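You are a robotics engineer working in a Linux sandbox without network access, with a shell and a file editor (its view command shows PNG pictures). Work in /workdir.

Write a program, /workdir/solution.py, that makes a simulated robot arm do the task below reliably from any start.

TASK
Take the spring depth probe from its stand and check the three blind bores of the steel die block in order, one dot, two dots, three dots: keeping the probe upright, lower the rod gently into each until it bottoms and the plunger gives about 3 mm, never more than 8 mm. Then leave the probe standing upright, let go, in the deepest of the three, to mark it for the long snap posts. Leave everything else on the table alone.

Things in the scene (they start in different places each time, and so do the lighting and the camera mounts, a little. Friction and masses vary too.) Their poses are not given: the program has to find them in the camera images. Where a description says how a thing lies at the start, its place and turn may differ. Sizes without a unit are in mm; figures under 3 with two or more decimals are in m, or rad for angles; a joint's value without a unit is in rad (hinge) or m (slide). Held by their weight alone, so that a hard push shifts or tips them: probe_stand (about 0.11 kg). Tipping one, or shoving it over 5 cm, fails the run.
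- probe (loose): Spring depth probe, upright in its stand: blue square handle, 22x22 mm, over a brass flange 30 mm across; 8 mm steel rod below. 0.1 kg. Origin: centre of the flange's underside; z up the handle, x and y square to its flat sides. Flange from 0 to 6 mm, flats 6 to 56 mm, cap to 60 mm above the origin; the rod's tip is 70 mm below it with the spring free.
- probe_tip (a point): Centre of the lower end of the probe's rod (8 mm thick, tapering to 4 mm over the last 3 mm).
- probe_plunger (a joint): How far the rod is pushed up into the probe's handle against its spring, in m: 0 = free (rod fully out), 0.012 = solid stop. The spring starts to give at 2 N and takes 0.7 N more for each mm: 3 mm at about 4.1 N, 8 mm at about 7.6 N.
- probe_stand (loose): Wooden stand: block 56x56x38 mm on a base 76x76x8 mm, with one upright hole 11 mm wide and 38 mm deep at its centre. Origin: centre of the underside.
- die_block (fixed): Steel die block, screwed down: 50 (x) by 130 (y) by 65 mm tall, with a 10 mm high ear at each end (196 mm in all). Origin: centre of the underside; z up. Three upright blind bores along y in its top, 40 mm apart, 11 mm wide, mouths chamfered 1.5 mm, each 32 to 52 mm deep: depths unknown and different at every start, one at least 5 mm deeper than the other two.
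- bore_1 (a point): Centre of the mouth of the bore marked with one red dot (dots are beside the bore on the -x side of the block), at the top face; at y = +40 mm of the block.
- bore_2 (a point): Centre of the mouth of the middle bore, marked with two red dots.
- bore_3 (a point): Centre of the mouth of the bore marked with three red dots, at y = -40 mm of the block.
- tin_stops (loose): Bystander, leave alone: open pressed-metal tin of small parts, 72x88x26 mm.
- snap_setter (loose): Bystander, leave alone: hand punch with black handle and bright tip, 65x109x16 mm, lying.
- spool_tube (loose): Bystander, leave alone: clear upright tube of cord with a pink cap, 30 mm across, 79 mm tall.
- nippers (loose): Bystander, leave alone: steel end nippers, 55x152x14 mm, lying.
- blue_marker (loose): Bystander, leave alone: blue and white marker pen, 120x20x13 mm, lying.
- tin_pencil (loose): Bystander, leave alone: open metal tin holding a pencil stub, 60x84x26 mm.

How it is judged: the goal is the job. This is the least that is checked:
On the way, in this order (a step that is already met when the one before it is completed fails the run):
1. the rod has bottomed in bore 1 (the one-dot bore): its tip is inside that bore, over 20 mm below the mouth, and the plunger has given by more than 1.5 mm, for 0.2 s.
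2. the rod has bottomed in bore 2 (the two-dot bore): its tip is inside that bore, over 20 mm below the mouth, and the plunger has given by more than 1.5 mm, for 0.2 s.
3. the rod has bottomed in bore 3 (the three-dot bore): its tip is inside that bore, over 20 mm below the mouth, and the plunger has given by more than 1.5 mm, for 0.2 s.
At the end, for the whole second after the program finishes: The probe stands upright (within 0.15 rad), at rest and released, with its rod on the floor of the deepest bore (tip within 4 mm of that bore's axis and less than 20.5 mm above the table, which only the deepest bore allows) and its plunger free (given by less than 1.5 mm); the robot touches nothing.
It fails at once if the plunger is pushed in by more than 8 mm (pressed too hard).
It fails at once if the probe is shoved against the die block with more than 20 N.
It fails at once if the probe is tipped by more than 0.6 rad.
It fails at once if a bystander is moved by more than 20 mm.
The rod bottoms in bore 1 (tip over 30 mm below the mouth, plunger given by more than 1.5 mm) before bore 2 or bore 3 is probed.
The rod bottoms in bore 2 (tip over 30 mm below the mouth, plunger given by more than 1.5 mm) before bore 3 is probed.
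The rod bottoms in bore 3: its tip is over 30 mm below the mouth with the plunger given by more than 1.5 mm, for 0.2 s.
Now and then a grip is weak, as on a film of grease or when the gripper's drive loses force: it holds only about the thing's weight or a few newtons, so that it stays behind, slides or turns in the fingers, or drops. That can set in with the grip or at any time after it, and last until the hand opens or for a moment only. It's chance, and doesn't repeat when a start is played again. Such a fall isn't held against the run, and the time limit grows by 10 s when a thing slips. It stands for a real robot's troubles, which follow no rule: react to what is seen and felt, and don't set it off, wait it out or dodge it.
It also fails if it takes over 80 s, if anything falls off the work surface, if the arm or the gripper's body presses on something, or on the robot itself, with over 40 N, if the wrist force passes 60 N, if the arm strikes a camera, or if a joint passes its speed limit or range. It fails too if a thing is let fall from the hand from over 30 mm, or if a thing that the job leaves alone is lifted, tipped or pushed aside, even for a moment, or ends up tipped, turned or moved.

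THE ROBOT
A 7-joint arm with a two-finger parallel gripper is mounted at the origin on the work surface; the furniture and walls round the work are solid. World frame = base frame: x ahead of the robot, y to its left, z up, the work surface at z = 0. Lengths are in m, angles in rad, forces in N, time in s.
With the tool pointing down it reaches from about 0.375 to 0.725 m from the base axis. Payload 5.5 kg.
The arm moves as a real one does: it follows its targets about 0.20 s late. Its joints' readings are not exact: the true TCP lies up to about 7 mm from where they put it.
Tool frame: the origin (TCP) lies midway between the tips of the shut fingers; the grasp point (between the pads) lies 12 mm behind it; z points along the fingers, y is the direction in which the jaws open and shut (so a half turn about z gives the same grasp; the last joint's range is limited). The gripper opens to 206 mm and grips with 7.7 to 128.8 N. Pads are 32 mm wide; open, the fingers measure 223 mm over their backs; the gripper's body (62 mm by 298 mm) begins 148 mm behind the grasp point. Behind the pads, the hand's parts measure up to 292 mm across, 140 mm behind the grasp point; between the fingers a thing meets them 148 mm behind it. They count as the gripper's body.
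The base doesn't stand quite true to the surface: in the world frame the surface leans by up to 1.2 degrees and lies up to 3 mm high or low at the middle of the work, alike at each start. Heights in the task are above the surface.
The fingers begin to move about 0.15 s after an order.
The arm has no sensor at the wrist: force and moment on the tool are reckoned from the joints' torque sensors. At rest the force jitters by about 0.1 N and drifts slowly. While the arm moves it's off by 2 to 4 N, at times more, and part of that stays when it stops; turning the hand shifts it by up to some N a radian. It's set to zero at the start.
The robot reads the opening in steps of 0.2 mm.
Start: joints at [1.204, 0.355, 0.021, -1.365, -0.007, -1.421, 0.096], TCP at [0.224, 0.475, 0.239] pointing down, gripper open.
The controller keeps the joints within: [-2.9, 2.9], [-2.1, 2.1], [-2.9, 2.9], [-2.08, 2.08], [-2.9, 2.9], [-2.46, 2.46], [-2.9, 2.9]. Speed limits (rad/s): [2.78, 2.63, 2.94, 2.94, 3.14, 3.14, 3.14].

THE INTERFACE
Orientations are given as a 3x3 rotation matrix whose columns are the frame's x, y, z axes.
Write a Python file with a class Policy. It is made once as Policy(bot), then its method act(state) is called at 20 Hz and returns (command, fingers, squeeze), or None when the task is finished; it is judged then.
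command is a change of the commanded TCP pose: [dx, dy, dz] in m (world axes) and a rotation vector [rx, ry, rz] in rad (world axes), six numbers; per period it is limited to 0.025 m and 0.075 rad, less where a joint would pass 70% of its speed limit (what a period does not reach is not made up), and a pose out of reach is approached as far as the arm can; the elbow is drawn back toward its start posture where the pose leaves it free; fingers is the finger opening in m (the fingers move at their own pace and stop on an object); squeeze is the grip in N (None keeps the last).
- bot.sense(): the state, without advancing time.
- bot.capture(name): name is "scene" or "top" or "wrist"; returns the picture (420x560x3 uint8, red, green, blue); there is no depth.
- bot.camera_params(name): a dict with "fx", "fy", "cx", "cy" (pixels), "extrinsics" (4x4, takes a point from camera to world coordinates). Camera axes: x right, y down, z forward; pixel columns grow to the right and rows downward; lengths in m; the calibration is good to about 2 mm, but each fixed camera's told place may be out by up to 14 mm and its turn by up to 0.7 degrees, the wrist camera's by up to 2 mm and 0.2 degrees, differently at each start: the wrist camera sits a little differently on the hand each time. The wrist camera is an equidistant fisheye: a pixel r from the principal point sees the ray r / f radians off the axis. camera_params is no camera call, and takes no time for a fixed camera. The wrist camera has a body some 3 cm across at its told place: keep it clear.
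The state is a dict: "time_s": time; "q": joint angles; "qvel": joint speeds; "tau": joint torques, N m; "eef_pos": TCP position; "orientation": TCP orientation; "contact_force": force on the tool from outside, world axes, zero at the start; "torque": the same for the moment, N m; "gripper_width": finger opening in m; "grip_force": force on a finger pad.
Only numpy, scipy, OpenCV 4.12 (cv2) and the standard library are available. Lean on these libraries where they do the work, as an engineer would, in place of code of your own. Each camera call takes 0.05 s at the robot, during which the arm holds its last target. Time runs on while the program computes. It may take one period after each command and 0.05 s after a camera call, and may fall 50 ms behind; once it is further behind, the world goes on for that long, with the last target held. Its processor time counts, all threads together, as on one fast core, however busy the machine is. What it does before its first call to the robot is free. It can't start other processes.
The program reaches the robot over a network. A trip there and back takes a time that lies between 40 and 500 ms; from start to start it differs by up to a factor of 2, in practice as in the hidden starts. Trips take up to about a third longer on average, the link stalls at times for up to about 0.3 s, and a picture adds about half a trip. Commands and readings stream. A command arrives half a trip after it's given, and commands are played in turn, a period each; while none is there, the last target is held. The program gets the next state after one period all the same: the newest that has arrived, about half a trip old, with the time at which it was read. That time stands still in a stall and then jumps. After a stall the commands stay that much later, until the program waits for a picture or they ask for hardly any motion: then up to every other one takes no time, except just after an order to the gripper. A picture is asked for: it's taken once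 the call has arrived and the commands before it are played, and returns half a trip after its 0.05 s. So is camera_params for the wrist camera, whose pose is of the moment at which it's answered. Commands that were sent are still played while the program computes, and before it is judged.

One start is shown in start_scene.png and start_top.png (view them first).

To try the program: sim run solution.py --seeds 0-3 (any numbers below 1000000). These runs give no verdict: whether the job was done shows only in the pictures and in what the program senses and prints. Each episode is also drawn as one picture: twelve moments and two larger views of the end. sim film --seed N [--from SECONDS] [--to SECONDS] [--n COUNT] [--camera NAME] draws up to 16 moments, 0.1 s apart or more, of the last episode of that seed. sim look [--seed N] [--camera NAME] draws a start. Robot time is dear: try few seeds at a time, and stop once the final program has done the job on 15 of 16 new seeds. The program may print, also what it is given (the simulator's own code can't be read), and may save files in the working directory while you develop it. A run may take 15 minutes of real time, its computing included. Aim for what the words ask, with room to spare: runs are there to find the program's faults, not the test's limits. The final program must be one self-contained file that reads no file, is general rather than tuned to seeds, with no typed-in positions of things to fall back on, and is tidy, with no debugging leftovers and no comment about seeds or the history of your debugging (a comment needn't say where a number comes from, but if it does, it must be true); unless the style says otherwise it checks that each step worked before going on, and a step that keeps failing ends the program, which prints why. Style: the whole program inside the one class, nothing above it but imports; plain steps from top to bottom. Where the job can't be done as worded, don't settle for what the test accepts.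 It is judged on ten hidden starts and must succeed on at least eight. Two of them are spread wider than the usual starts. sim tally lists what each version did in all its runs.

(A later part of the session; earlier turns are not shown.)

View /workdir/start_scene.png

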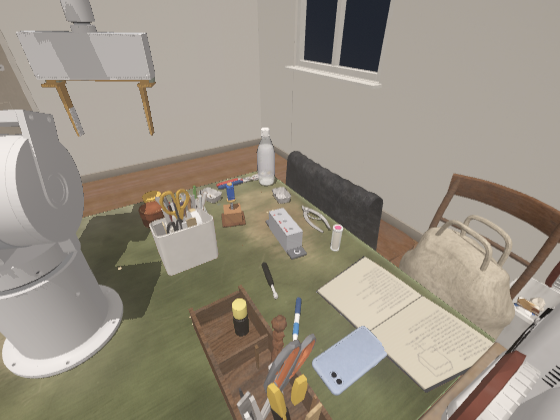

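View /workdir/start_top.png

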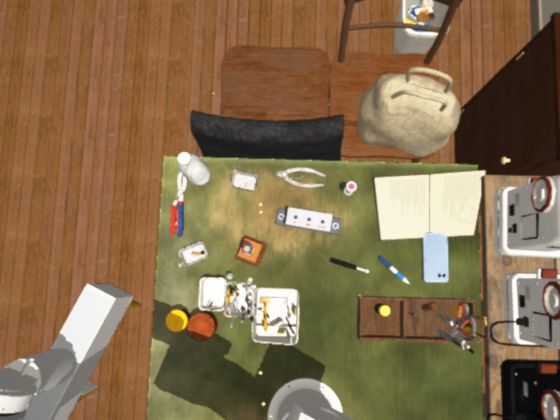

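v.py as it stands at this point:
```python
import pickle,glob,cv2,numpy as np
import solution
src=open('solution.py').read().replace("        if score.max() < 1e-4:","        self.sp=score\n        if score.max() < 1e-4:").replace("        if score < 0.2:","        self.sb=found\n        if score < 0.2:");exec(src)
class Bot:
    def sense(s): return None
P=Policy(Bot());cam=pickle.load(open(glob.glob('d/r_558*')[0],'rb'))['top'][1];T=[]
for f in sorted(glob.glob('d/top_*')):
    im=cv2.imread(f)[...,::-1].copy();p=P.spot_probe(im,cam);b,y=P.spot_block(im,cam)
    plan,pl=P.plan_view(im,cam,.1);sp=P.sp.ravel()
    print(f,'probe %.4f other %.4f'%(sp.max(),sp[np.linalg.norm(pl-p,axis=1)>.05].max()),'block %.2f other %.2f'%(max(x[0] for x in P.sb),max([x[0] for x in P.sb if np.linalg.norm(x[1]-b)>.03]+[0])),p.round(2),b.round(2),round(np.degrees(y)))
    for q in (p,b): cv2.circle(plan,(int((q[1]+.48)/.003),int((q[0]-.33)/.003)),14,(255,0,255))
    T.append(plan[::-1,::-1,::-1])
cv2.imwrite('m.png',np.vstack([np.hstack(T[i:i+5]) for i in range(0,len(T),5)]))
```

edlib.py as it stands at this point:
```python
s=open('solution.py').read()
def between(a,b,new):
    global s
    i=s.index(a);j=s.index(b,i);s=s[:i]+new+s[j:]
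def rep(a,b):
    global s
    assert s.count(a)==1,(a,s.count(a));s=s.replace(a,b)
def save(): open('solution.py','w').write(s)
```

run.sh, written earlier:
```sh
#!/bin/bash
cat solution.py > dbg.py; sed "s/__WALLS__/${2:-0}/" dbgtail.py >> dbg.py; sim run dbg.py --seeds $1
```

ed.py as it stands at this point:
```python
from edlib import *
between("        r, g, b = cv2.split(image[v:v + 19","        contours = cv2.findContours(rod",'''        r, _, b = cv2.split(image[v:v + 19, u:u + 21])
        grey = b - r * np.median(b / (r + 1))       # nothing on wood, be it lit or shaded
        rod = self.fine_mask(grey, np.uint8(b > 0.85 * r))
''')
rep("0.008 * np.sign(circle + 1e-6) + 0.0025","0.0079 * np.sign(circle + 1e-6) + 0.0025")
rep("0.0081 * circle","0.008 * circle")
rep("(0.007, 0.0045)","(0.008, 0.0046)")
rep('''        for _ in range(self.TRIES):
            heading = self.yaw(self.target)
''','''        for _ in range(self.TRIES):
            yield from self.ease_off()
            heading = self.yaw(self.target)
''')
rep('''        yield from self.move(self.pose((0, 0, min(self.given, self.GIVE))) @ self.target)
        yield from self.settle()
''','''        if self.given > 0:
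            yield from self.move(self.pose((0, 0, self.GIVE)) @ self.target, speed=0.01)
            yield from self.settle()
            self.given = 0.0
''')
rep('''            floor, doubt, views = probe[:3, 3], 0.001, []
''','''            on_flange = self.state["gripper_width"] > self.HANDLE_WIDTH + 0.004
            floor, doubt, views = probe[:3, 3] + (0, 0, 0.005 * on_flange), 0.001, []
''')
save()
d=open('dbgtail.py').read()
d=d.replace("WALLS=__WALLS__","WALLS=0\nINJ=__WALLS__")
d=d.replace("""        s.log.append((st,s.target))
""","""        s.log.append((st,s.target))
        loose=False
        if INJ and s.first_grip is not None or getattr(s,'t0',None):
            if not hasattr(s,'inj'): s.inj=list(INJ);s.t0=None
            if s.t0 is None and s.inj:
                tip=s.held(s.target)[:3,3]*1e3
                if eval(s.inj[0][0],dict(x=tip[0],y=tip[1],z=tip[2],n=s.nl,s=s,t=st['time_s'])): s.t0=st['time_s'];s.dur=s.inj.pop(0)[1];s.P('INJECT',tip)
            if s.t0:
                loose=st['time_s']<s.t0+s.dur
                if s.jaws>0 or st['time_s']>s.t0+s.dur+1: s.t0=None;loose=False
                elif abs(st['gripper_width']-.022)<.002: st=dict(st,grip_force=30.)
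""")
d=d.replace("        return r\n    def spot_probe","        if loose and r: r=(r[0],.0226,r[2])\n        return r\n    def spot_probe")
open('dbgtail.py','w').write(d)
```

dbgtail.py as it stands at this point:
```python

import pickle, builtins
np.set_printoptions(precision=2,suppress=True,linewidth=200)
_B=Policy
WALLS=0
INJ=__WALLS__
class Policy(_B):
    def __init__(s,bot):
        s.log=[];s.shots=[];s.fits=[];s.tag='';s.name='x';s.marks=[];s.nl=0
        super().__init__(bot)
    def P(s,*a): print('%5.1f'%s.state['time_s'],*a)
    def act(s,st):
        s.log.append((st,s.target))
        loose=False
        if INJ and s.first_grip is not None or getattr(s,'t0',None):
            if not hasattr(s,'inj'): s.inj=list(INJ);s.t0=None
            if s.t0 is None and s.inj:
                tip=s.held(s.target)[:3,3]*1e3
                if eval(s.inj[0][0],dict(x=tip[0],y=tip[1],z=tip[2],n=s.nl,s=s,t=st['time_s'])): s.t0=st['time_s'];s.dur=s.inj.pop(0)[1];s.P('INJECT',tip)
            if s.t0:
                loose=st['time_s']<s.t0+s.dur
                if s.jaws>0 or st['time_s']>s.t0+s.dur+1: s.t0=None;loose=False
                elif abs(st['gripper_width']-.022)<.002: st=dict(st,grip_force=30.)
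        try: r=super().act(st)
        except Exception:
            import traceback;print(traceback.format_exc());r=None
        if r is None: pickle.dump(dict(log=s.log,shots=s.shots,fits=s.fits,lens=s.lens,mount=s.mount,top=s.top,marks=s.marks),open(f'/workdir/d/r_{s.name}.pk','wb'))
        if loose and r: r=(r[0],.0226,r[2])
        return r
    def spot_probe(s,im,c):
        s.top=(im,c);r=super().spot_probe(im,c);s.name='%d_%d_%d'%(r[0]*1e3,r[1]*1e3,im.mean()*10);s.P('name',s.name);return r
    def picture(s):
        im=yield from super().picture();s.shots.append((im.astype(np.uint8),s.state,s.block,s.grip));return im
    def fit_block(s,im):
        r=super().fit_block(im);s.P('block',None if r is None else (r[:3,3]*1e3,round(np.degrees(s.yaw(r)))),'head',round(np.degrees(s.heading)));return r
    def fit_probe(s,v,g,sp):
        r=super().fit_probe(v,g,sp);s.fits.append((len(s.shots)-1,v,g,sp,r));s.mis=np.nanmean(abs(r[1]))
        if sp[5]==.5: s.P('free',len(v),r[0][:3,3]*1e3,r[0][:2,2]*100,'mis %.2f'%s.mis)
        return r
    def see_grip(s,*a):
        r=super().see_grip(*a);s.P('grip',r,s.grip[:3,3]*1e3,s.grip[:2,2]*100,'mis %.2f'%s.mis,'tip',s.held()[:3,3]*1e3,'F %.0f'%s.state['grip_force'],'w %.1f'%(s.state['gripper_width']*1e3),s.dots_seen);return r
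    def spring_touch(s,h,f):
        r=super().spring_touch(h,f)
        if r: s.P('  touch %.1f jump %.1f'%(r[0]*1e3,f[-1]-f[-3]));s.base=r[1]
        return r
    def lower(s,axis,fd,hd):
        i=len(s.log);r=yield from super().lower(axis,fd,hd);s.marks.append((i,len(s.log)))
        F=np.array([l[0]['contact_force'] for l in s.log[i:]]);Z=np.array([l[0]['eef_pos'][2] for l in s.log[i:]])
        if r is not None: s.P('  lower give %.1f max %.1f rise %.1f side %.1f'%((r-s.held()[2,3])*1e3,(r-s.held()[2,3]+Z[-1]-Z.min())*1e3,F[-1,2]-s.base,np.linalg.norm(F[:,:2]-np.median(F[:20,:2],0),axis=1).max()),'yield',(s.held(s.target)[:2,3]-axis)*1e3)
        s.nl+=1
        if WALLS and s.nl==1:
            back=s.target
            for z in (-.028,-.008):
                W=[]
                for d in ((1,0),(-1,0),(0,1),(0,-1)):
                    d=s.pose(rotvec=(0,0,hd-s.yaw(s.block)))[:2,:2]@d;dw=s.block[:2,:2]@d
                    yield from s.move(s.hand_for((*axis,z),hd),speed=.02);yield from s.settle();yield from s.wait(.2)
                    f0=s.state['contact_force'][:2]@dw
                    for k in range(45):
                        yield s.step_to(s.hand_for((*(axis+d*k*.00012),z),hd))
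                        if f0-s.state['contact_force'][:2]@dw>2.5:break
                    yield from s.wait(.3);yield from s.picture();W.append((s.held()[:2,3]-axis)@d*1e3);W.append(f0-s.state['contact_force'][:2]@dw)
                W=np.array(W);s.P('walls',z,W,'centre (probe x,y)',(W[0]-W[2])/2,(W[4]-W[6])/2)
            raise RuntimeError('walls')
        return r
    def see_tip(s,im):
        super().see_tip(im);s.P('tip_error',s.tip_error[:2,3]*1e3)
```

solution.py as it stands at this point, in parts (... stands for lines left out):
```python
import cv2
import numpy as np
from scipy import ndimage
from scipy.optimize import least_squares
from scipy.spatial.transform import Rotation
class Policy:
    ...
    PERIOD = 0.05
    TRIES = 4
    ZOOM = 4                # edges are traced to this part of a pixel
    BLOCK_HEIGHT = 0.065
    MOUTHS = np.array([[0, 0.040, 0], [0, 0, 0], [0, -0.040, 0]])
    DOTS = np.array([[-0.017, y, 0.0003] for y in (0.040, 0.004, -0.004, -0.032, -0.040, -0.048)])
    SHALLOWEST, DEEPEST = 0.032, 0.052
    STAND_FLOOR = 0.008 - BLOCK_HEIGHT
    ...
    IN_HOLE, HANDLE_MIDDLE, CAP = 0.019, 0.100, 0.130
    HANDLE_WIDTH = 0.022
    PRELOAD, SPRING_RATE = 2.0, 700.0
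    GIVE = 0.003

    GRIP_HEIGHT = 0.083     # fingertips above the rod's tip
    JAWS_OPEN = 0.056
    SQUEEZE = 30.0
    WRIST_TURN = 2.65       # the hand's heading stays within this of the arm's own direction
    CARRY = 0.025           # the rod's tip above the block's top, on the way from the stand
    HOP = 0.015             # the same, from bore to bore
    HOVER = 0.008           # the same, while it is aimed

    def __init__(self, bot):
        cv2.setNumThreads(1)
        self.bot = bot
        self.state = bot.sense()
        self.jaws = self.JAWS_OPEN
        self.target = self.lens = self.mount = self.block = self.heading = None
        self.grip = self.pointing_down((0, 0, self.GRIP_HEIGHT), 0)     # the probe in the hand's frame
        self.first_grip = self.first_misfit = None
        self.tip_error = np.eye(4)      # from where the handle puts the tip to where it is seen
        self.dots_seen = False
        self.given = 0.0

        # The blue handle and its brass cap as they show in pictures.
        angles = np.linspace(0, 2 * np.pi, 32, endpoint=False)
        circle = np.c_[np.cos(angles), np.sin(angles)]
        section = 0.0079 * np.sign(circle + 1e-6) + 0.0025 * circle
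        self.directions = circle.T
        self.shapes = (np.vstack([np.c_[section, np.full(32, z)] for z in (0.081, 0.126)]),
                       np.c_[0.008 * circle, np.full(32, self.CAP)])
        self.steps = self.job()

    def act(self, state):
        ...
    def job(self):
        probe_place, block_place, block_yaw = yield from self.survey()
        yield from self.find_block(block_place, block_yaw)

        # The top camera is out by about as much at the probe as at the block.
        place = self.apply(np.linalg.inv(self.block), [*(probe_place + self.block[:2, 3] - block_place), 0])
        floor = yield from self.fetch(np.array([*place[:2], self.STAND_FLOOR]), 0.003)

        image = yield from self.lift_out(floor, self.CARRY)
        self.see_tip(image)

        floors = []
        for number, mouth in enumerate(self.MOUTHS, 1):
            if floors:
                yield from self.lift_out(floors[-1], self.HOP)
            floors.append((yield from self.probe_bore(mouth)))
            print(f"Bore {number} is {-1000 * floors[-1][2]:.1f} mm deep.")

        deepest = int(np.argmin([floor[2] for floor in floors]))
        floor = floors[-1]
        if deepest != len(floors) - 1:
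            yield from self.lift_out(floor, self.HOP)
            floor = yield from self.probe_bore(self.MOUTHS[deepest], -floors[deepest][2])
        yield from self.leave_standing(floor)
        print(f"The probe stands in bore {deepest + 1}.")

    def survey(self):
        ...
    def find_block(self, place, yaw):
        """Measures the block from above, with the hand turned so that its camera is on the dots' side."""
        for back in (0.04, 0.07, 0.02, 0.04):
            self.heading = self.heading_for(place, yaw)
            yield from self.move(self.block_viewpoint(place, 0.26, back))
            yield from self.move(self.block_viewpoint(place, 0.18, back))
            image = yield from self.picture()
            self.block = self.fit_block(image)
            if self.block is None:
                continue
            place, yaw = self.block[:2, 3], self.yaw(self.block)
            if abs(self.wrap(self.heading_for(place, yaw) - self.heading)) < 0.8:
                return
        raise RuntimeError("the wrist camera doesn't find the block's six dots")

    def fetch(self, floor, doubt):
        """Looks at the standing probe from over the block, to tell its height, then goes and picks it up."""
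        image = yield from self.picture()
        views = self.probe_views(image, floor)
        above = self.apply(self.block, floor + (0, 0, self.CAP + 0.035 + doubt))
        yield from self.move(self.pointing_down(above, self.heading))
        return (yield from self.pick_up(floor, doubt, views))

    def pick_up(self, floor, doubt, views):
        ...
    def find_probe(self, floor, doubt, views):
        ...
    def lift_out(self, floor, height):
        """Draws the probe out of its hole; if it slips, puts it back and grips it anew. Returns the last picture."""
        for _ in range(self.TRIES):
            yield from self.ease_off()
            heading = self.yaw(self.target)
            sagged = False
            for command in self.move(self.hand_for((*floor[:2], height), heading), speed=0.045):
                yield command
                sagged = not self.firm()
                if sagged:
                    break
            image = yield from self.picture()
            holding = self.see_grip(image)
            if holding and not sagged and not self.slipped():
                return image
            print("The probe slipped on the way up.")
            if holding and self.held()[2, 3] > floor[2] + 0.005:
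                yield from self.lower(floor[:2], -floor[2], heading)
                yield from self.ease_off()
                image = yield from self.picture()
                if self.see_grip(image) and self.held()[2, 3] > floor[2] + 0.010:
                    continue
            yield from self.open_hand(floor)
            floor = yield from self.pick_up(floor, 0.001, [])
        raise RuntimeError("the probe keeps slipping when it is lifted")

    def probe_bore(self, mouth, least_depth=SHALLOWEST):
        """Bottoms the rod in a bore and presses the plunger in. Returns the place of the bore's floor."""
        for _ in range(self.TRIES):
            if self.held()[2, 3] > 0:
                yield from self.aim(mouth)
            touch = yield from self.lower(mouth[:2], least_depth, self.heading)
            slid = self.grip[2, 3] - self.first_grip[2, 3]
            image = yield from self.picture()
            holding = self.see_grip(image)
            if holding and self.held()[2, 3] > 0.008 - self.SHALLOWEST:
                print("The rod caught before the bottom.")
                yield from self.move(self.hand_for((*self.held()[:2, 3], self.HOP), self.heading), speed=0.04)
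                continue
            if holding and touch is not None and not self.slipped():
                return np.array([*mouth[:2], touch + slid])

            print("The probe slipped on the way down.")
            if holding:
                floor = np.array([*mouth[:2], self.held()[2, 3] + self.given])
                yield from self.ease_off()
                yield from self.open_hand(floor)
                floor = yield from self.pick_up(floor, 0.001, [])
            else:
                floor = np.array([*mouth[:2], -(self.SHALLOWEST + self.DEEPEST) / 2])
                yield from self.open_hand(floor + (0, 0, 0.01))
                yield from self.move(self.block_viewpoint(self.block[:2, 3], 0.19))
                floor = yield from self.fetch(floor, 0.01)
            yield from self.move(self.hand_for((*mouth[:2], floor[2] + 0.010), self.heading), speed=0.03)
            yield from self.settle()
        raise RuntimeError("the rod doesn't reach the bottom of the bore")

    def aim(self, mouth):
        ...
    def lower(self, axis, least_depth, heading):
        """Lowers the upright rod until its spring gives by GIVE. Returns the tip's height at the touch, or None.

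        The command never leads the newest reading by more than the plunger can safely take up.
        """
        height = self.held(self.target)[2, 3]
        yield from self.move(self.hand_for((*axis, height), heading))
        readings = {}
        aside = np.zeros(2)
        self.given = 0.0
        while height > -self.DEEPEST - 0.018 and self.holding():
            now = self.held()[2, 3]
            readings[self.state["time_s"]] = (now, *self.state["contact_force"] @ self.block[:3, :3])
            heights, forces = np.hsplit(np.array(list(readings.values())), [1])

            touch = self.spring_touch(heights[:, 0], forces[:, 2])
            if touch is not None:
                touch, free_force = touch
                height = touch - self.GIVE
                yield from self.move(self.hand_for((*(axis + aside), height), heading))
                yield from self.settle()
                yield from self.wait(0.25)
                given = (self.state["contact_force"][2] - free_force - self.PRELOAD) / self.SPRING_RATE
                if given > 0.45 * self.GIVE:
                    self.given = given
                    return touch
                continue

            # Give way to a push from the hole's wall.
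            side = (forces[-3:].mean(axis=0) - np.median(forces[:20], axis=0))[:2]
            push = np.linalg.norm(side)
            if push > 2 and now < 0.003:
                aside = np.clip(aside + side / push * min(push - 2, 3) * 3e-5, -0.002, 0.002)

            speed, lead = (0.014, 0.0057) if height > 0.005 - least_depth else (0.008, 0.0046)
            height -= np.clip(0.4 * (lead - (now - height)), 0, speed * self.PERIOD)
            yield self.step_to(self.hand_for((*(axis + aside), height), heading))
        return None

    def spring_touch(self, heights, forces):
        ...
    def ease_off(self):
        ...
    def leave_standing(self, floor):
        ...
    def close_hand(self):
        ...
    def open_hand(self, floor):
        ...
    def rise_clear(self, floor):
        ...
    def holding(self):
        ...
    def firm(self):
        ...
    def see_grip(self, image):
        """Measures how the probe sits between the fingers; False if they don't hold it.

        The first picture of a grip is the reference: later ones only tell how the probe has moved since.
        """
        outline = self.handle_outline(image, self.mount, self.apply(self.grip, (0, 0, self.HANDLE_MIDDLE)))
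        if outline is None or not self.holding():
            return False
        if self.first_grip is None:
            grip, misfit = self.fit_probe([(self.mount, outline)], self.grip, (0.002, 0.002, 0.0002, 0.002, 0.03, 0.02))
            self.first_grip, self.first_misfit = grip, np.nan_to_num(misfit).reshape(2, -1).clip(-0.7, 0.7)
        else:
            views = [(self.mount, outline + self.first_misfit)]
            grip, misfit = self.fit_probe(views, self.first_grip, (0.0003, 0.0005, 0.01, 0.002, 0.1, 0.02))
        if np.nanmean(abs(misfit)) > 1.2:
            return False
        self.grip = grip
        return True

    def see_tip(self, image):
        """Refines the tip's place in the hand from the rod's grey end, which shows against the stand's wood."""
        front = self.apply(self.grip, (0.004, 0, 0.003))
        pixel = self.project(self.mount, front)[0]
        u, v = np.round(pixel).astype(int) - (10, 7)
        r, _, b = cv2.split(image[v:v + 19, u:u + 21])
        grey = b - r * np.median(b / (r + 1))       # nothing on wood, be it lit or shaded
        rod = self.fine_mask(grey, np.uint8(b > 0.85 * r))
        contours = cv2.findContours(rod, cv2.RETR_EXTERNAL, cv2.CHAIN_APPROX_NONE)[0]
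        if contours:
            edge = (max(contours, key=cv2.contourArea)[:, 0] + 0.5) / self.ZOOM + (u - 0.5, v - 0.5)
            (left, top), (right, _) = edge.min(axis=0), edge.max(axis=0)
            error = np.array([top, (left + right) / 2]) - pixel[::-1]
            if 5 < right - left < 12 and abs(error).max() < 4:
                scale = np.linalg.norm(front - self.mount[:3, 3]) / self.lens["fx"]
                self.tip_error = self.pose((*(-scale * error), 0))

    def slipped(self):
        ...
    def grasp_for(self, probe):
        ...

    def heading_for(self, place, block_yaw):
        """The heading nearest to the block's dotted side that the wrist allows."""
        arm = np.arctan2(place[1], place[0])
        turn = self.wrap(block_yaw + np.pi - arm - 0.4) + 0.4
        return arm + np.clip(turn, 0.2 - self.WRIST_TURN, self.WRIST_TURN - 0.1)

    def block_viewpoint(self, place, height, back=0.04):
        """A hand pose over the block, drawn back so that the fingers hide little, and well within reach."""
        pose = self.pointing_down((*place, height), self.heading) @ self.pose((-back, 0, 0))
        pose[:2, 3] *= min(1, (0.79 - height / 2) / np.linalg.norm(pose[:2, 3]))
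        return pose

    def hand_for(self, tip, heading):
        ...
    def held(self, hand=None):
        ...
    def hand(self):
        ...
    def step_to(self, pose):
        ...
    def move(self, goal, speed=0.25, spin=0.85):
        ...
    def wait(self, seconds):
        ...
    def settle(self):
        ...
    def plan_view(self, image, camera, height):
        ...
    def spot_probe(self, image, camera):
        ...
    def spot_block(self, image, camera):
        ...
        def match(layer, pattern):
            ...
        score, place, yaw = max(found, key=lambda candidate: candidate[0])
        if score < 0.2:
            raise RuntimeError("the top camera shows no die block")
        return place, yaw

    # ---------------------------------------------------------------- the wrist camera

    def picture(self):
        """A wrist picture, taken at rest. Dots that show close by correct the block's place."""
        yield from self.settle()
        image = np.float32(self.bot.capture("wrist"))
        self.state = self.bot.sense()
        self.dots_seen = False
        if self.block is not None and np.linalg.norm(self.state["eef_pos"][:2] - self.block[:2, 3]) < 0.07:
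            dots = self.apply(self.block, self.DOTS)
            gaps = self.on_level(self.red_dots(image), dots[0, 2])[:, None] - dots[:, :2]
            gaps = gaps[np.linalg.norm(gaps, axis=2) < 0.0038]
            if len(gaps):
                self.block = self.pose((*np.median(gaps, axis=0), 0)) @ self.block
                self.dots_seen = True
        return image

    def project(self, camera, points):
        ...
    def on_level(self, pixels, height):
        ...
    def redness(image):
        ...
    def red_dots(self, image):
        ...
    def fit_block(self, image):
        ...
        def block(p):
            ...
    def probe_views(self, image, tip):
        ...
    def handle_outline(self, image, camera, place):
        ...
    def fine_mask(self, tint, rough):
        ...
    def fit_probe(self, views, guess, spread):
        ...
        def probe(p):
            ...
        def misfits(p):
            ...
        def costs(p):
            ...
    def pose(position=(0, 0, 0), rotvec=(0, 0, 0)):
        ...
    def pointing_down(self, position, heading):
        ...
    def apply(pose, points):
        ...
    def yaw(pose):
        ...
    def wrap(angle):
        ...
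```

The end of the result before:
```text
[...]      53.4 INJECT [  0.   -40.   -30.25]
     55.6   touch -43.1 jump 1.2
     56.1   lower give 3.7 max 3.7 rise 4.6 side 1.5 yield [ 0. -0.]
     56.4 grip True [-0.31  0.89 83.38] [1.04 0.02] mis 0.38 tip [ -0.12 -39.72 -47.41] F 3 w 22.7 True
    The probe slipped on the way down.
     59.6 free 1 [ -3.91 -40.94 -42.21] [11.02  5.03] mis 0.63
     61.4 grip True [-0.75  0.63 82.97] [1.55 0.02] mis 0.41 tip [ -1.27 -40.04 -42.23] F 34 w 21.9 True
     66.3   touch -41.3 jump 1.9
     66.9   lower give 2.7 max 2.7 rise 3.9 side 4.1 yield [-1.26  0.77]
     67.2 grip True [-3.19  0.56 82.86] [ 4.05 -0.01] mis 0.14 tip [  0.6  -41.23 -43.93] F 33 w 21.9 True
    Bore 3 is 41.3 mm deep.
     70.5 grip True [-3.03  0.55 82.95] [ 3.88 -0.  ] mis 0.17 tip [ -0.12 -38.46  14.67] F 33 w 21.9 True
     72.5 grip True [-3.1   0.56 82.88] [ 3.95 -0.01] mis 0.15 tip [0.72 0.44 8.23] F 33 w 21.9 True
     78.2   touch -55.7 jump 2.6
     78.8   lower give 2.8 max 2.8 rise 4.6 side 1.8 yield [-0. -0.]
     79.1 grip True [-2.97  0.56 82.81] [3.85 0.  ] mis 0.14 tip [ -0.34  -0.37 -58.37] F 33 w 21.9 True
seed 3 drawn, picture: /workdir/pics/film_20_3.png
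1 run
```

```bash
cd /workdir; cat > v.py <<'E'
import pickle,glob,cv2,numpy as np,sys
np.set_printoptions(precision=1,suppress=True,linewidth=250)
from solution import Policy
class Bot:
    def sense(s): return None
for f in sorted(glob.glob('d/r_*')):
    D=pickle.load(open(f,'rb'));P=Policy(Bot());P.lens=D['lens'];P.mount=D['mount']
    G=[x for x in D['fits'] if x[3][5]==.02];R=[]
    for i,v,g,sp,r in G:
        im,P.state,P.block,_=D['shots'][i];im=np.float32(im)
        if sp[2]<.001: P.first_grip=None;P.grip=P.pointing_down((0,0,.083),0);P.see_grip(im);R.append([D['shots'][i][1]['time_s']]+[np.nan]*5);continue
        o=P.handle_outline(im,P.mount,P.apply(P.grip,(0,0,.1)))
        if o is None or P.first_grip is None:continue
        row=[P.state['time_s']]
        for sx in (.0003,.001,.003):
            g,m=P.fit_probe([(P.mount,o+P.first_misfit)],P.first_grip,(sx,.0005,.02,.003,.1,.02));row+=[(g[2,3]-P.first_grip[2,3])*1e3]
            if sx==.0003:m0=np.nanmean(abs(m))
        R.append(row+[m0*10,np.nanmean(abs(m))*10])
    print(f);print(np.array(R).T)
E
python3 v.py
```

```text
d/r_405_357_1035.pk
[[13.3 15.7 19.5 26.1 28.3 29.9 38.3 40.4 42.2 47.8 49.6 51.5 58. ]
 [ nan -0.1  0.1  0.2  0.1  0.1  0.4  0.1  0.1  0.1  0.   0.1  0.3]
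 [ nan -0.1 -0.2  0.1 -0.1 -0.1  0.4 -0.1 -0.1 -0.1 -0.2 -0.1  0.5]
 [ nan -0.1 -0.3  0.  -0.2 -0.2  0.3 -0.2 -0.2 -0.2 -0.3 -0.1  0.5]
 [ nan  0.6  0.8  1.1  0.8  0.7  1.   0.8  0.8  0.8  1.1  1.   1.2]
 [ nan  0.6  0.8  1.1  0.8  0.6  1.   0.8  0.8  0.7  1.1  1.   1.2]]
d/r_471_255_1095.pk
[[14.4 17.2 20.5 27.1 29.  30.8 36.6 38.5 40.4 45.2 46.9 48.8 54.2]
 [ nan  0.2  0.3  0.3  0.2  0.4  0.2  0.3  0.3  0.3  0.3  0.2  0.3]
 [ nan  0.5  0.4  0.4  0.5  0.4  0.4  0.5  0.5  0.5  0.6  0.4  0.5]
 [ nan  0.6  0.5  0.4  0.5  0.5  0.5  0.6  0.6  0.6  0.7  0.5  0.6]
 [ nan  0.9  1.   1.   1.1  1.4  1.1  1.1  1.2  1.1  1.1  0.9  1. ]
 [ nan  0.8  1.   1.   1.1  1.4  1.1  1.2  1.2  1.1  1.1  0.9  1. ]]
d/r_495_162_1047.pk
[[14.1 16.6 19.3 25.4 27.4 29.  36.4 38.5 40.2 45.5 47.3 49.2 55.1]
 [ nan  0.2  0.2  0.2  0.2  0.1  0.1  0.2  0.1  0.1  0.2  0.3  0.2]
 [ nan  0.2  0.2  0.2  0.2  0.2  0.1  0.2  0.1  0.   0.2  0.3  0.3]
 [ nan  0.2  0.2  0.2  0.2  0.2  0.1  0.1  0.  -0.   0.2  0.3  0.3]
 [ nan  0.8  0.9  1.   1.   1.   0.9  1.1  0.9  0.9  1.2  1.2  1.1]
 [ nan  0.8  0.9  1.   1.   1.   0.9  1.1  0.9  0.9  1.2  1.2  1.1]]
d/r_498_207_1056.pk
[[13.  15.3 23.4 25.4 27.7 31.1 35.9 37.6 39.5 46.3 48.3 50.1 55.5 57.5 59.1 64.6]
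 [ nan  2.4  2.4  nan -0.  -0.5 -0.7 -0.2 -0.5 -0.6 -0.4 -0.5 -0.7 -0.5 -0.4 -0.6]
 [ nan  2.3  2.2  nan -0.  -0.3 -0.6 -0.2 -0.3 -0.5 -0.1 -0.3 -0.5 -0.3 -0.2 -0.5]
 [ nan  2.2  2.1  nan -0.  -0.1 -0.6 -0.2 -0.2 -0.4  0.  -0.1 -0.4 -0.2 -0.  -0.5]
 [ nan  2.3  2.2  nan  0.6  1.6  1.7  1.5  1.5  1.7  1.7  1.6  1.7  1.5  1.5  1.7]
 [ nan  2.2  2.2  nan  0.6  1.5  1.6  1.5  1.5  1.7  1.6  1.6  1.6  1.5  1.5  1.7]]
d/r_558_230_1092.pk
[[10.8 13.1 15.9]
 [ nan -0.   0.3]
 [ nan -0.1  0.5]
 [ nan -0.1  0.7]
 [ nan  0.9  1.1]
 [ nan  0.9  1.1]]
d/r_579_273_1054.pk
[[ 9.9 12.4 14.9]
 [ nan  0.2  0. ]
 [ nan  0.2  0.3]
 [ nan  0.2  0.4]
 [ nan  1.4  1.2]
 [ nan  1.4  1.1]]
d/r_588_153_1057.pk
[[11.9 14.5 17.7 23.2 25.4 27.1 35.2 37.3 39.  46.2 48.5 50.3 56.2]
 [ nan  0.  -0.2 -0.  -0.3 -0.1 -0.2 -0.4 -0.4 -0.4 -0.5 -0.4 -0.4]
 [ nan -0.2 -0.4 -0.2 -0.6 -0.2 -0.3 -0.1 -0.2 -0.2 -0.3 -0.3 -0.2]
 [ nan -0.3 -0.5 -0.2 -0.7 -0.3 -0.4  0.  -0.1 -0.1 -0.2 -0.2 -0.1]
 [ nan  0.9  1.1  0.7  1.1  0.8  0.7  1.3  1.2  1.2  1.   1.2  1.2]
 [ nan  0.9  1.1  0.7  1.1  0.8  0.7  1.3  1.2  1.2  1.   1.2  1.2]]
d/r_597_159_1026.pk
[[13.  15.7 19.  21.9 29.1 33.9 37.1 46.  48.3 50.9 56.6 59.7 61.7 68.6]
 [ nan -0.   0.4 30.1  nan  0.  38.5  nan  0.5  0.4  0.2  0.4  0.4  0.3]
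 [ nan -0.2  0.3 43.1  nan -0.2 43.6  nan  0.5  0.1 -0.2  0.1  0.1 -0. ]
 [ nan -0.2  0.3 27.8  nan -0.2 51.2  nan  0.5 -0.  -0.3 -0.  -0.  -0.2]
 [ nan  0.7  1.2 15.   nan  0.9  7.8  nan  1.6  1.6  1.7  1.7  1.8  1.7]
 [ nan  0.7  1.2  2.3  nan  0.9  2.   nan  1.6  1.6  1.7  1.6  1.7  1.7]]
d/r_651_186_1096.pk
[[12.6 14.2 18.7 21.1 23.5 26.6 32.6 34.8 36.8 44.1 46.2 47.9 53.6 55.5 57.5 63.5]
 [ nan  4.   4.1  nan -0.2 -0.  -0.3 -0.1  0.1 -0.1 -0.1 -0.1 -0.2 -0.1 -0.1 -0.2]
 [ nan  3.7  3.9  nan -0.2 -0.  -0.6  0.   0.3 -0.1  0.  -0.1 -0.1 -0.1 -0.1 -0.2]
 [ nan  3.5  3.7  nan -0.2  0.  -0.7  0.1  0.4 -0.1  0.  -0.1 -0.1 -0.1 -0.1 -0.2]
 [ nan  1.7  1.8  nan  0.7  0.7  1.   0.7  0.7  0.8  1.1  1.1  1.1  1.   1.1  0.9]
 [ nan  1.7  1.8  nan  0.7  0.7  1.   0.7  0.7  0.8  1.1  1.1  1.1  1.   1.1  0.9]]
```

```bash
cd /workdir; cat > ed.py <<'E'
from edlib import *
rep("(0.0003, 0.0005, 0.01, 0.002, 0.1, 0.02)","(0.003, 0.0005, 0.02, 0.003, 0.1, 0.02)")
rep("(0.081, 0.126)","(0.080, 0.126)")
rep("self.tip_error = self.pose((*(-scale * error), 0))","self.tip_error = self.pose((*(-scale * error * (0.5, 1)), 0))")
rep('''which shows against the stand's wood."""''','''which shows against the stand's wood.

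        Sideways the rod's end is the better guide; forward, it and the handle count alike.
        """''')
rep('''    def picture(self):
        """A wrist picture, taken at rest. Dots that show close by correct the block's place."""
        yield from self.settle()
        image = np.float32(self.bot.capture("wrist"))
        self.state = self.bot.sense()
''','''    def snapshot(self):
        image = np.float32(self.bot.capture("wrist"))
        self.state = self.bot.sense()
        return image

    def picture(self):
        """A wrist picture, taken at rest. Dots that show close by correct the block's place."""
        yield from self.settle()
        image = self.snapshot()
''')
rep("self.block[:2, 3]) < 0.07","self.block[:2, 3]) < 0.09")
rep('''                    break
            image = yield from self.picture()
            holding''','''                    break
            yield from self.wait(0.1)
            image = self.snapshot()
            holding''')
rep('''            if holding and self.held()[2, 3] > floor[2] + 0.005:
                yield from self.lower(floor[:2], -floor[2], heading)
                yield from self.ease_off()
                image = yield from self.picture()
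                if self.see_grip(image) and self.held()[2, 3] > floor[2] + 0.010:
''','''            yield from self.settle()
            if holding and self.held()[2, 3] > floor[2] + 0.005:
                yield from self.lower(floor[:2], -floor[2], heading)
                yield from self.ease_off()
                if self.see_grip(self.snapshot()) and self.held()[2, 3] > floor[2] + 0.015:
''')
rep('''speed=0.01)
            yield from self.settle()
''','''speed=0.01)
            yield from self.wait(0.15)
''')
rep("yield from self.wait(0.25)","yield from self.wait(0.2)")
rep('''            image = yield from self.picture()
            if self.see_grip(image) and not self.slipped():
                held''','''            if self.see_grip(self.snapshot()) and not self.slipped():
                held''')
between("    def probe_bore(","    def lower(",'''    def probe_bore(self, mouth):
        """Bottoms the rod in a bore and presses the plunger in. Returns the place of the bore's floor."""
        for _ in range(self.TRIES):
            touch = yield from self.insert(mouth, self.SHALLOWEST)
            if touch is not None:
                return np.array([*mouth[:2], touch])
            print("The probe slipped on the way down.")
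            floor = np.array([*mouth[:2], -(self.SHALLOWEST + self.DEEPEST) / 2])
            yield from self.ease_off()
            yield from self.open_hand(floor + (0, 0, 0.01))
            yield from self.rise_clear(floor + (0, 0, 0.01))
            yield from self.move(self.block_viewpoint(self.block[:2, 3], 0.19, 0.07))
            floor = yield from self.fetch(floor, 0.01)
            yield from self.move(self.hand_for((*mouth[:2], floor[2] + 0.008), self.heading), speed=0.02)
            yield from self.settle()
        raise RuntimeError("the probe keeps slipping when it is pressed")

    def insert(self, mouth, least_depth):
        """Puts the rod on a bore's floor. Returns the floor's height, or None if the probe slipped meanwhile."""
        for _ in range(self.TRIES):
            if self.held()[2, 3] > 0:
                yield from self.aim(mouth)
            touch = yield from self.lower(mouth[:2], least_depth, self.heading)
            slid = self.grip[2, 3] - self.first_grip[2, 3]
            if not self.see_grip(self.snapshot()):
                return None
            if self.held()[2, 3] < 0.008 - self.SHALLOWEST:
                return None if touch is None or self.slipped() else touch + slid
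            print("The rod caught before the bottom.")
            self.given = 0.0
            yield from self.move(self.hand_for((*self.held()[:2, 3], self.HOP), self.heading), speed=0.04)
            yield from self.settle()
        raise RuntimeError("the rod doesn't reach the bottom of the bore")

    def aim(self, mouth):
        """Carries the rod's tip to just over a mouth, judged from pictures that show both the probe and the dots."""
        height = self.held(self.target)[2, 3]
        yield from self.move(self.hand_for(mouth + (0, 0, height), self.heading), speed=0.15)
        height -= self.HOP - self.HOVER     # unseen, it goes down no further than the plunger can take up
        for _ in range(self.TRIES):
            yield from self.move(self.hand_for(mouth + (0, 0, height), self.heading), speed=0.02)
            image = yield from self.picture()
            if not self.see_grip(image):
                return
            tip = self.held()[:3, 3]
            if tip[2] < -0.010 or (self.dots_seen and np.linalg.norm(tip[:2] - mouth[:2]) < 0.003):
                return
            height = min(self.HOVER, tip[2] + 0.003)
        raise RuntimeError("the rod can't be aimed at the bore")

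''')
between("        floor = floors[-1]\n",'        print(f"The probe stands','''        if deepest != len(floors) - 1:
            yield from self.lift_out(floors[-1], self.HOP)
            yield from self.insert(self.MOUTHS[deepest], -floors[deepest][2])
        yield from self.leave_standing(floors[deepest])
''')
rep("HOP = 0.015 ","HOP = 0.014 ")
rep("CARRY = 0.025 ","CARRY = 0.023 ")
rep("def block_viewpoint(self, place, height, back=0.04)","def block_viewpoint(self, place, height, back)")
rep('''        yield from self.ease_off()
        yield from self.open_hand(floor)
        yield from self.rise_clear(floor)
''','''        yield from self.ease_off()
        yield from self.open_hand(floor)
        yield from self.rise_clear(floor)
''')
save()
d=open('dbgtail.py').read()
d=d.replace("""    def picture(s):
        im=yield from super().picture();""","""    def snapshot(s):
        im=super().snapshot();""")
open('dbgtail.py','w').write(d)
E
python3 ed.py; ./run.sh 3 "[('n==1 and 20<y<32',0.25)]"; ./run.sh 4 "[('abs(y+40)<3 and z<-28',3)]"
```

```text
seed 3: ran (78.37 s, 0.28 s of it while the program computed)
  peaks (forces smoothed over 0.04 s; joint_speed as a share of its limit): {'wrist_N': 8.62, 'joint_speed': 0.5}
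  printed:
      0.7 name 495_162_1047
      5.2 block (array([592.49,  -5.43,  59.55]), 9) head 144
      9.5 free 1 [-61.81 204.82 -56.15] [-1.64 -5.1 ] mis 0.19
     11.7 free 2 [-62.66 204.94 -56.67] [-0.85 -5.24] mis 0.20
     14.1 grip True [-0.14  0.66 83.  ] [-0.47 -0.  ] mis 0.23 tip [-62.91 205.23 -57.54] F 30 w 21.9 False
     16.5 grip True [-0.28  0.68 83.01] [-0.33 -0.  ] mis 0.10 tip [-62.58 204.02  22.64] F 30 w 21.9 False
     16.5 tip_error [-0.17 -0.15]
     19.1 grip True [-0.36  0.66 83.21] [-0.28  0.02] mis 0.10 tip [-0.07 40.78 16.4 ] F 30 w 21.9 True
     24.9   touch -41.8 jump 2.1
     25.5   lower give 2.8 max 2.8 rise 4.2 side 2.5 yield [ 0. -0.]
     25.7 grip True [-0.42  0.65 83.19] [-0.24  0.03] mis 0.12 tip [  0.1   39.9  -44.67] F 30 w 21.9 True
    Bore 1 is 41.6 mm deep.
     27.8 grip True [-0.36  0.66 83.17] [-0.27  0.02] mis 0.10 tip [ 0.07 40.39 13.59] F 30 w 21.9 True
     27.9 INJECT [-0.02 29.67 14.02]
     30.4 grip True [ 10.07   0.71 101.38] [-9.57 -0.13] mis 0.34 tip [-8.06  6.88 -9.31] F 30 w 22.2 True
     31.9 grip True [  7.33   0.73 101.26] [-7.28  0.03] mis 0.16 tip [ 1.55 -1.86 -5.96] F 30 w 21.9 True
     32.2   touch -4.5 jump 4.5
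     33.0   lower give 2.6 max 3.4 rise 3.1 side 4.3 yield [-0. -0.]
     33.1 grip True [  7.89   0.74 101.05] [-7.69  0.02] mis 0.16 tip [-0.45  0.29 -7.21] F 30 w 21.9 True
    The rod caught before the bottom.
     35.6 grip True [  7.88   0.73 101.21] [-7.71  0.02] mis 0.14 tip [0.78 0.23 8.08] F 30 w 21.9 True
     41.6   touch -50.0 jump 2.3
     42.2   lower give 2.8 max 2.8 rise 5.1 side 1.6 yield [ 0. -0.]
     42.4 grip True [  7.81   0.69 102.46] [-7.94  0.03] mis 0.16 tip [  0.22  -0.22 -54.  ] F 30 w 21.9 True
    The probe slipped on the way down.
     47.7 free 2 [ -1.48  -0.25 -50.62] [5.46 1.59] mis 0.15
     49.2 free 3 [ -1.54  -0.38 -50.88] [5.5  1.69] mis 0.16
     51.3 grip True [ 0.3   0.78 83.  ] [0.78 0.03] mis 0.26 tip [ -0.6    0.56 -50.56] F 30 w 21.9 True
     54.1   touch -50.8 jump 2.1
     54.7   lower give 2.6 max 2.6 rise 4.5 side 5.4 yield [-0.07  0.42]
     54.9 grip True [-0.57  0.76 83.18] [ 1.53 -0.05] mis 0.15 tip [  0.9   -1.63 -53.57] F 30 w 21.9 True
    Bore 2 is 50.8 mm deep.
     57.1 grip True [-0.84  0.78 83.2 ] [ 1.83 -0.03] mis 0.15 tip [ 0.27 -0.07 13.43] F 30 w 21.9 True
     59.0 grip True [-0.84  0.78 83.15] [ 1.85 -0.03] mis 0.14 tip [ -0.2  -39.84   7.93] F 30 w 21.9 True
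     63.2   touch -36.2 jump 2.8
     63.8   lower give 2.8 max 2.8 rise 3.5 side 1.7 yield [0. 0.]
     64.0 grip True [-0.84  0.79 82.92] [ 1.9  -0.03] mis 0.15 tip [  0.06 -40.08 -38.77] F 30 w 21.9 True
    Bore 3 is 36.1 mm deep.
     66.0 grip True [-0.88  0.79 83.03] [ 1.93 -0.03] mis 0.15 tip [  0.32 -39.87  13.5 ] F 30 w 21.9 True
     68.0 grip True [-0.91  0.78 83.13] [ 1.94 -0.03] mis 0.15 tip [0.29 0.68 7.86] F 30 w 21.9 True
     73.4   touch -50.8 jump 2.0
     74.0   lower give 2.9 max 2.9 rise 4.1 side 2.1 yield [-0. -0.]
     74.3 grip True [-0.92  0.8  82.87] [ 2.   -0.03] mis 0.12 tip [  0.07  -0.06 -53.35] F 30 w 21.9 True
     76.9 free 1 [ -0.78  -0.64 -50.4 ] [4.07 3.56] mis 0.16
    The probe stands in bore 2.
seed 3 drawn, picture: /workdir/pics/film_21_3.png
1 run
seed 4: ran (76.58 s, 0.36 s of it while the program computed)
  peaks (forces smoothed over 0.04 s; joint_speed as a share of its limit): {'wrist_N': 8.17, 'joint_speed': 0.57}
  printed:
      0.6 name 471_255_1095
      4.7 block (array([541.97,  54.11,  57.86]), -20) head 152
      6.9 free 2 [-132.2   181.43  -52.47] [ 2.52 -6.12] mis 0.75
      9.0 free 3 [-132.73  179.7   -53.55] [ 2.47 -4.95] mis 0.83
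     12.2 grip True [ 0.16  0.81 83.03] [0.66 0.01] mis 0.37 tip [-131.93  180.18  -53.46] F 30 w 21.9 False
     14.4 grip True [ 0.05  0.82 83.38] [ 0.7 -0. ] mis 0.06 tip [-131.44  179.25   22.28] F 30 w 21.9 False
     14.4 tip_error [ 0.29 -0.11]
     17.7 grip True [ 0.21  0.89 83.53] [ 0.57 -0.02] mis 0.11 tip [-0.32 40.6  16.52] F 30 w 21.9 True
     23.6   touch -46.1 jump 1.9
     24.2   lower give 2.8 max 2.8 rise 4.3 side 2.9 yield [-0.05  0.02]
     24.4 grip True [ 0.23  0.84 83.58] [0.54 0.  ] mis 0.11 tip [  0.01  39.95 -48.97] F 30 w 21.9 True
    Bore 1 is 45.6 mm deep.
     26.5 grip True [ 0.2   0.89 83.52] [ 0.58 -0.02] mis 0.11 tip [ 0.16 40.22 13.55] F 30 w 21.9 True
     28.3 grip True [ 0.19  0.89 83.46] [ 0.62 -0.02] mis 0.11 tip [ 0.55 -0.56  8.45] F 30 w 21.9 True
     32.7   touch -39.2 jump 3.1
     33.3   lower give 2.8 max 2.8 rise 5.2 side 2.7 yield [-0.01  0.07]
     33.5 grip True [ 0.27  0.87 83.48] [ 0.54 -0.01] mis 0.10 tip [  0.02   0.03 -41.99] F 30 w 21.9 True
    Bore 2 is 38.7 mm deep.
     35.5 grip True [ 0.29  0.91 83.43] [ 0.53 -0.03] mis 0.13 tip [ 0.24  0.39 13.09] F 30 w 21.9 True
     37.2 grip True [ 0.23  0.9  83.4 ] [ 0.61 -0.03] mis 0.13 tip [  0.41 -40.41   8.43] F 30 w 21.9 True
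     40.8 INJECT [ -0.   -40.   -28.31]
     41.2   touch -27.9 jump 1.5
     43.8   touch -43.3 jump 0.1
     44.3   lower give 2.9 max 2.9 rise 3.6 side 1.8 yield [-0. -0.]
     44.4 grip True [ 1.24  0.91 75.78] [-3.32 -0.03] mis 0.14 tip [ -1.08 -40.   -38.54] F 31 w 21.9 True
    The probe slipped on the way down.
     49.7 free 2 [ -0.33 -41.12 -37.1 ] [3.34 8.48] mis 0.23
     51.2 free 3 [ -0.49 -41.02 -37.16] [3.5 8.4] mis 0.23
     53.5 grip True [ 0.6   1.06 83.01] [-0.44  0.04] mis 0.31 tip [ -1.05 -39.02 -37.26] F 30 w 21.9 True
     55.9   touch -30.8 jump 0.5
     58.3   touch -32.8 jump 2.2
     60.5   touch -33.8 jump 2.1
     61.7   touch -37.6 jump 2.4
     62.3   lower give 2.9 max 2.9 rise 4.0 side 5.8 yield [-0.76  0.51]
     62.4 grip True [ 1.04  0.97 82.5 ] [-0.7  -0.06] mis 0.15 tip [ -1.6  -39.7  -39.99] F 30 w 21.9 True
    Bore 3 is 37.6 mm deep.
     64.3 grip True [ 1.01  0.95 82.32] [-0.62 -0.05] mis 0.15 tip [  0.27 -39.87  13.61] F 30 w 21.9 True
     66.3 grip True [ 1.09  0.97 81.98] [-0.6  -0.05] mis 0.15 tip [-0.27 41.27  8.8 ] F 30 w 21.9 True
     71.3   touch -48.3 jump 2.4
     71.9   lower give 3.0 max 3.0 rise 5.3 side 1.8 yield [0. 0.]
     72.1 grip True [ 1.02  0.97 82.19] [-0.6  -0.06] mis 0.16 tip [  0.05  39.91 -51.54] F 30 w 21.9 True
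     75.2 free 1 [ -0.01  39.06 -46.62] [-0.32  6.13] mis 0.20
    The probe stands in bore 1.
seed 4 drawn, picture: /workdir/pics/film_22_4.png
1 run
```

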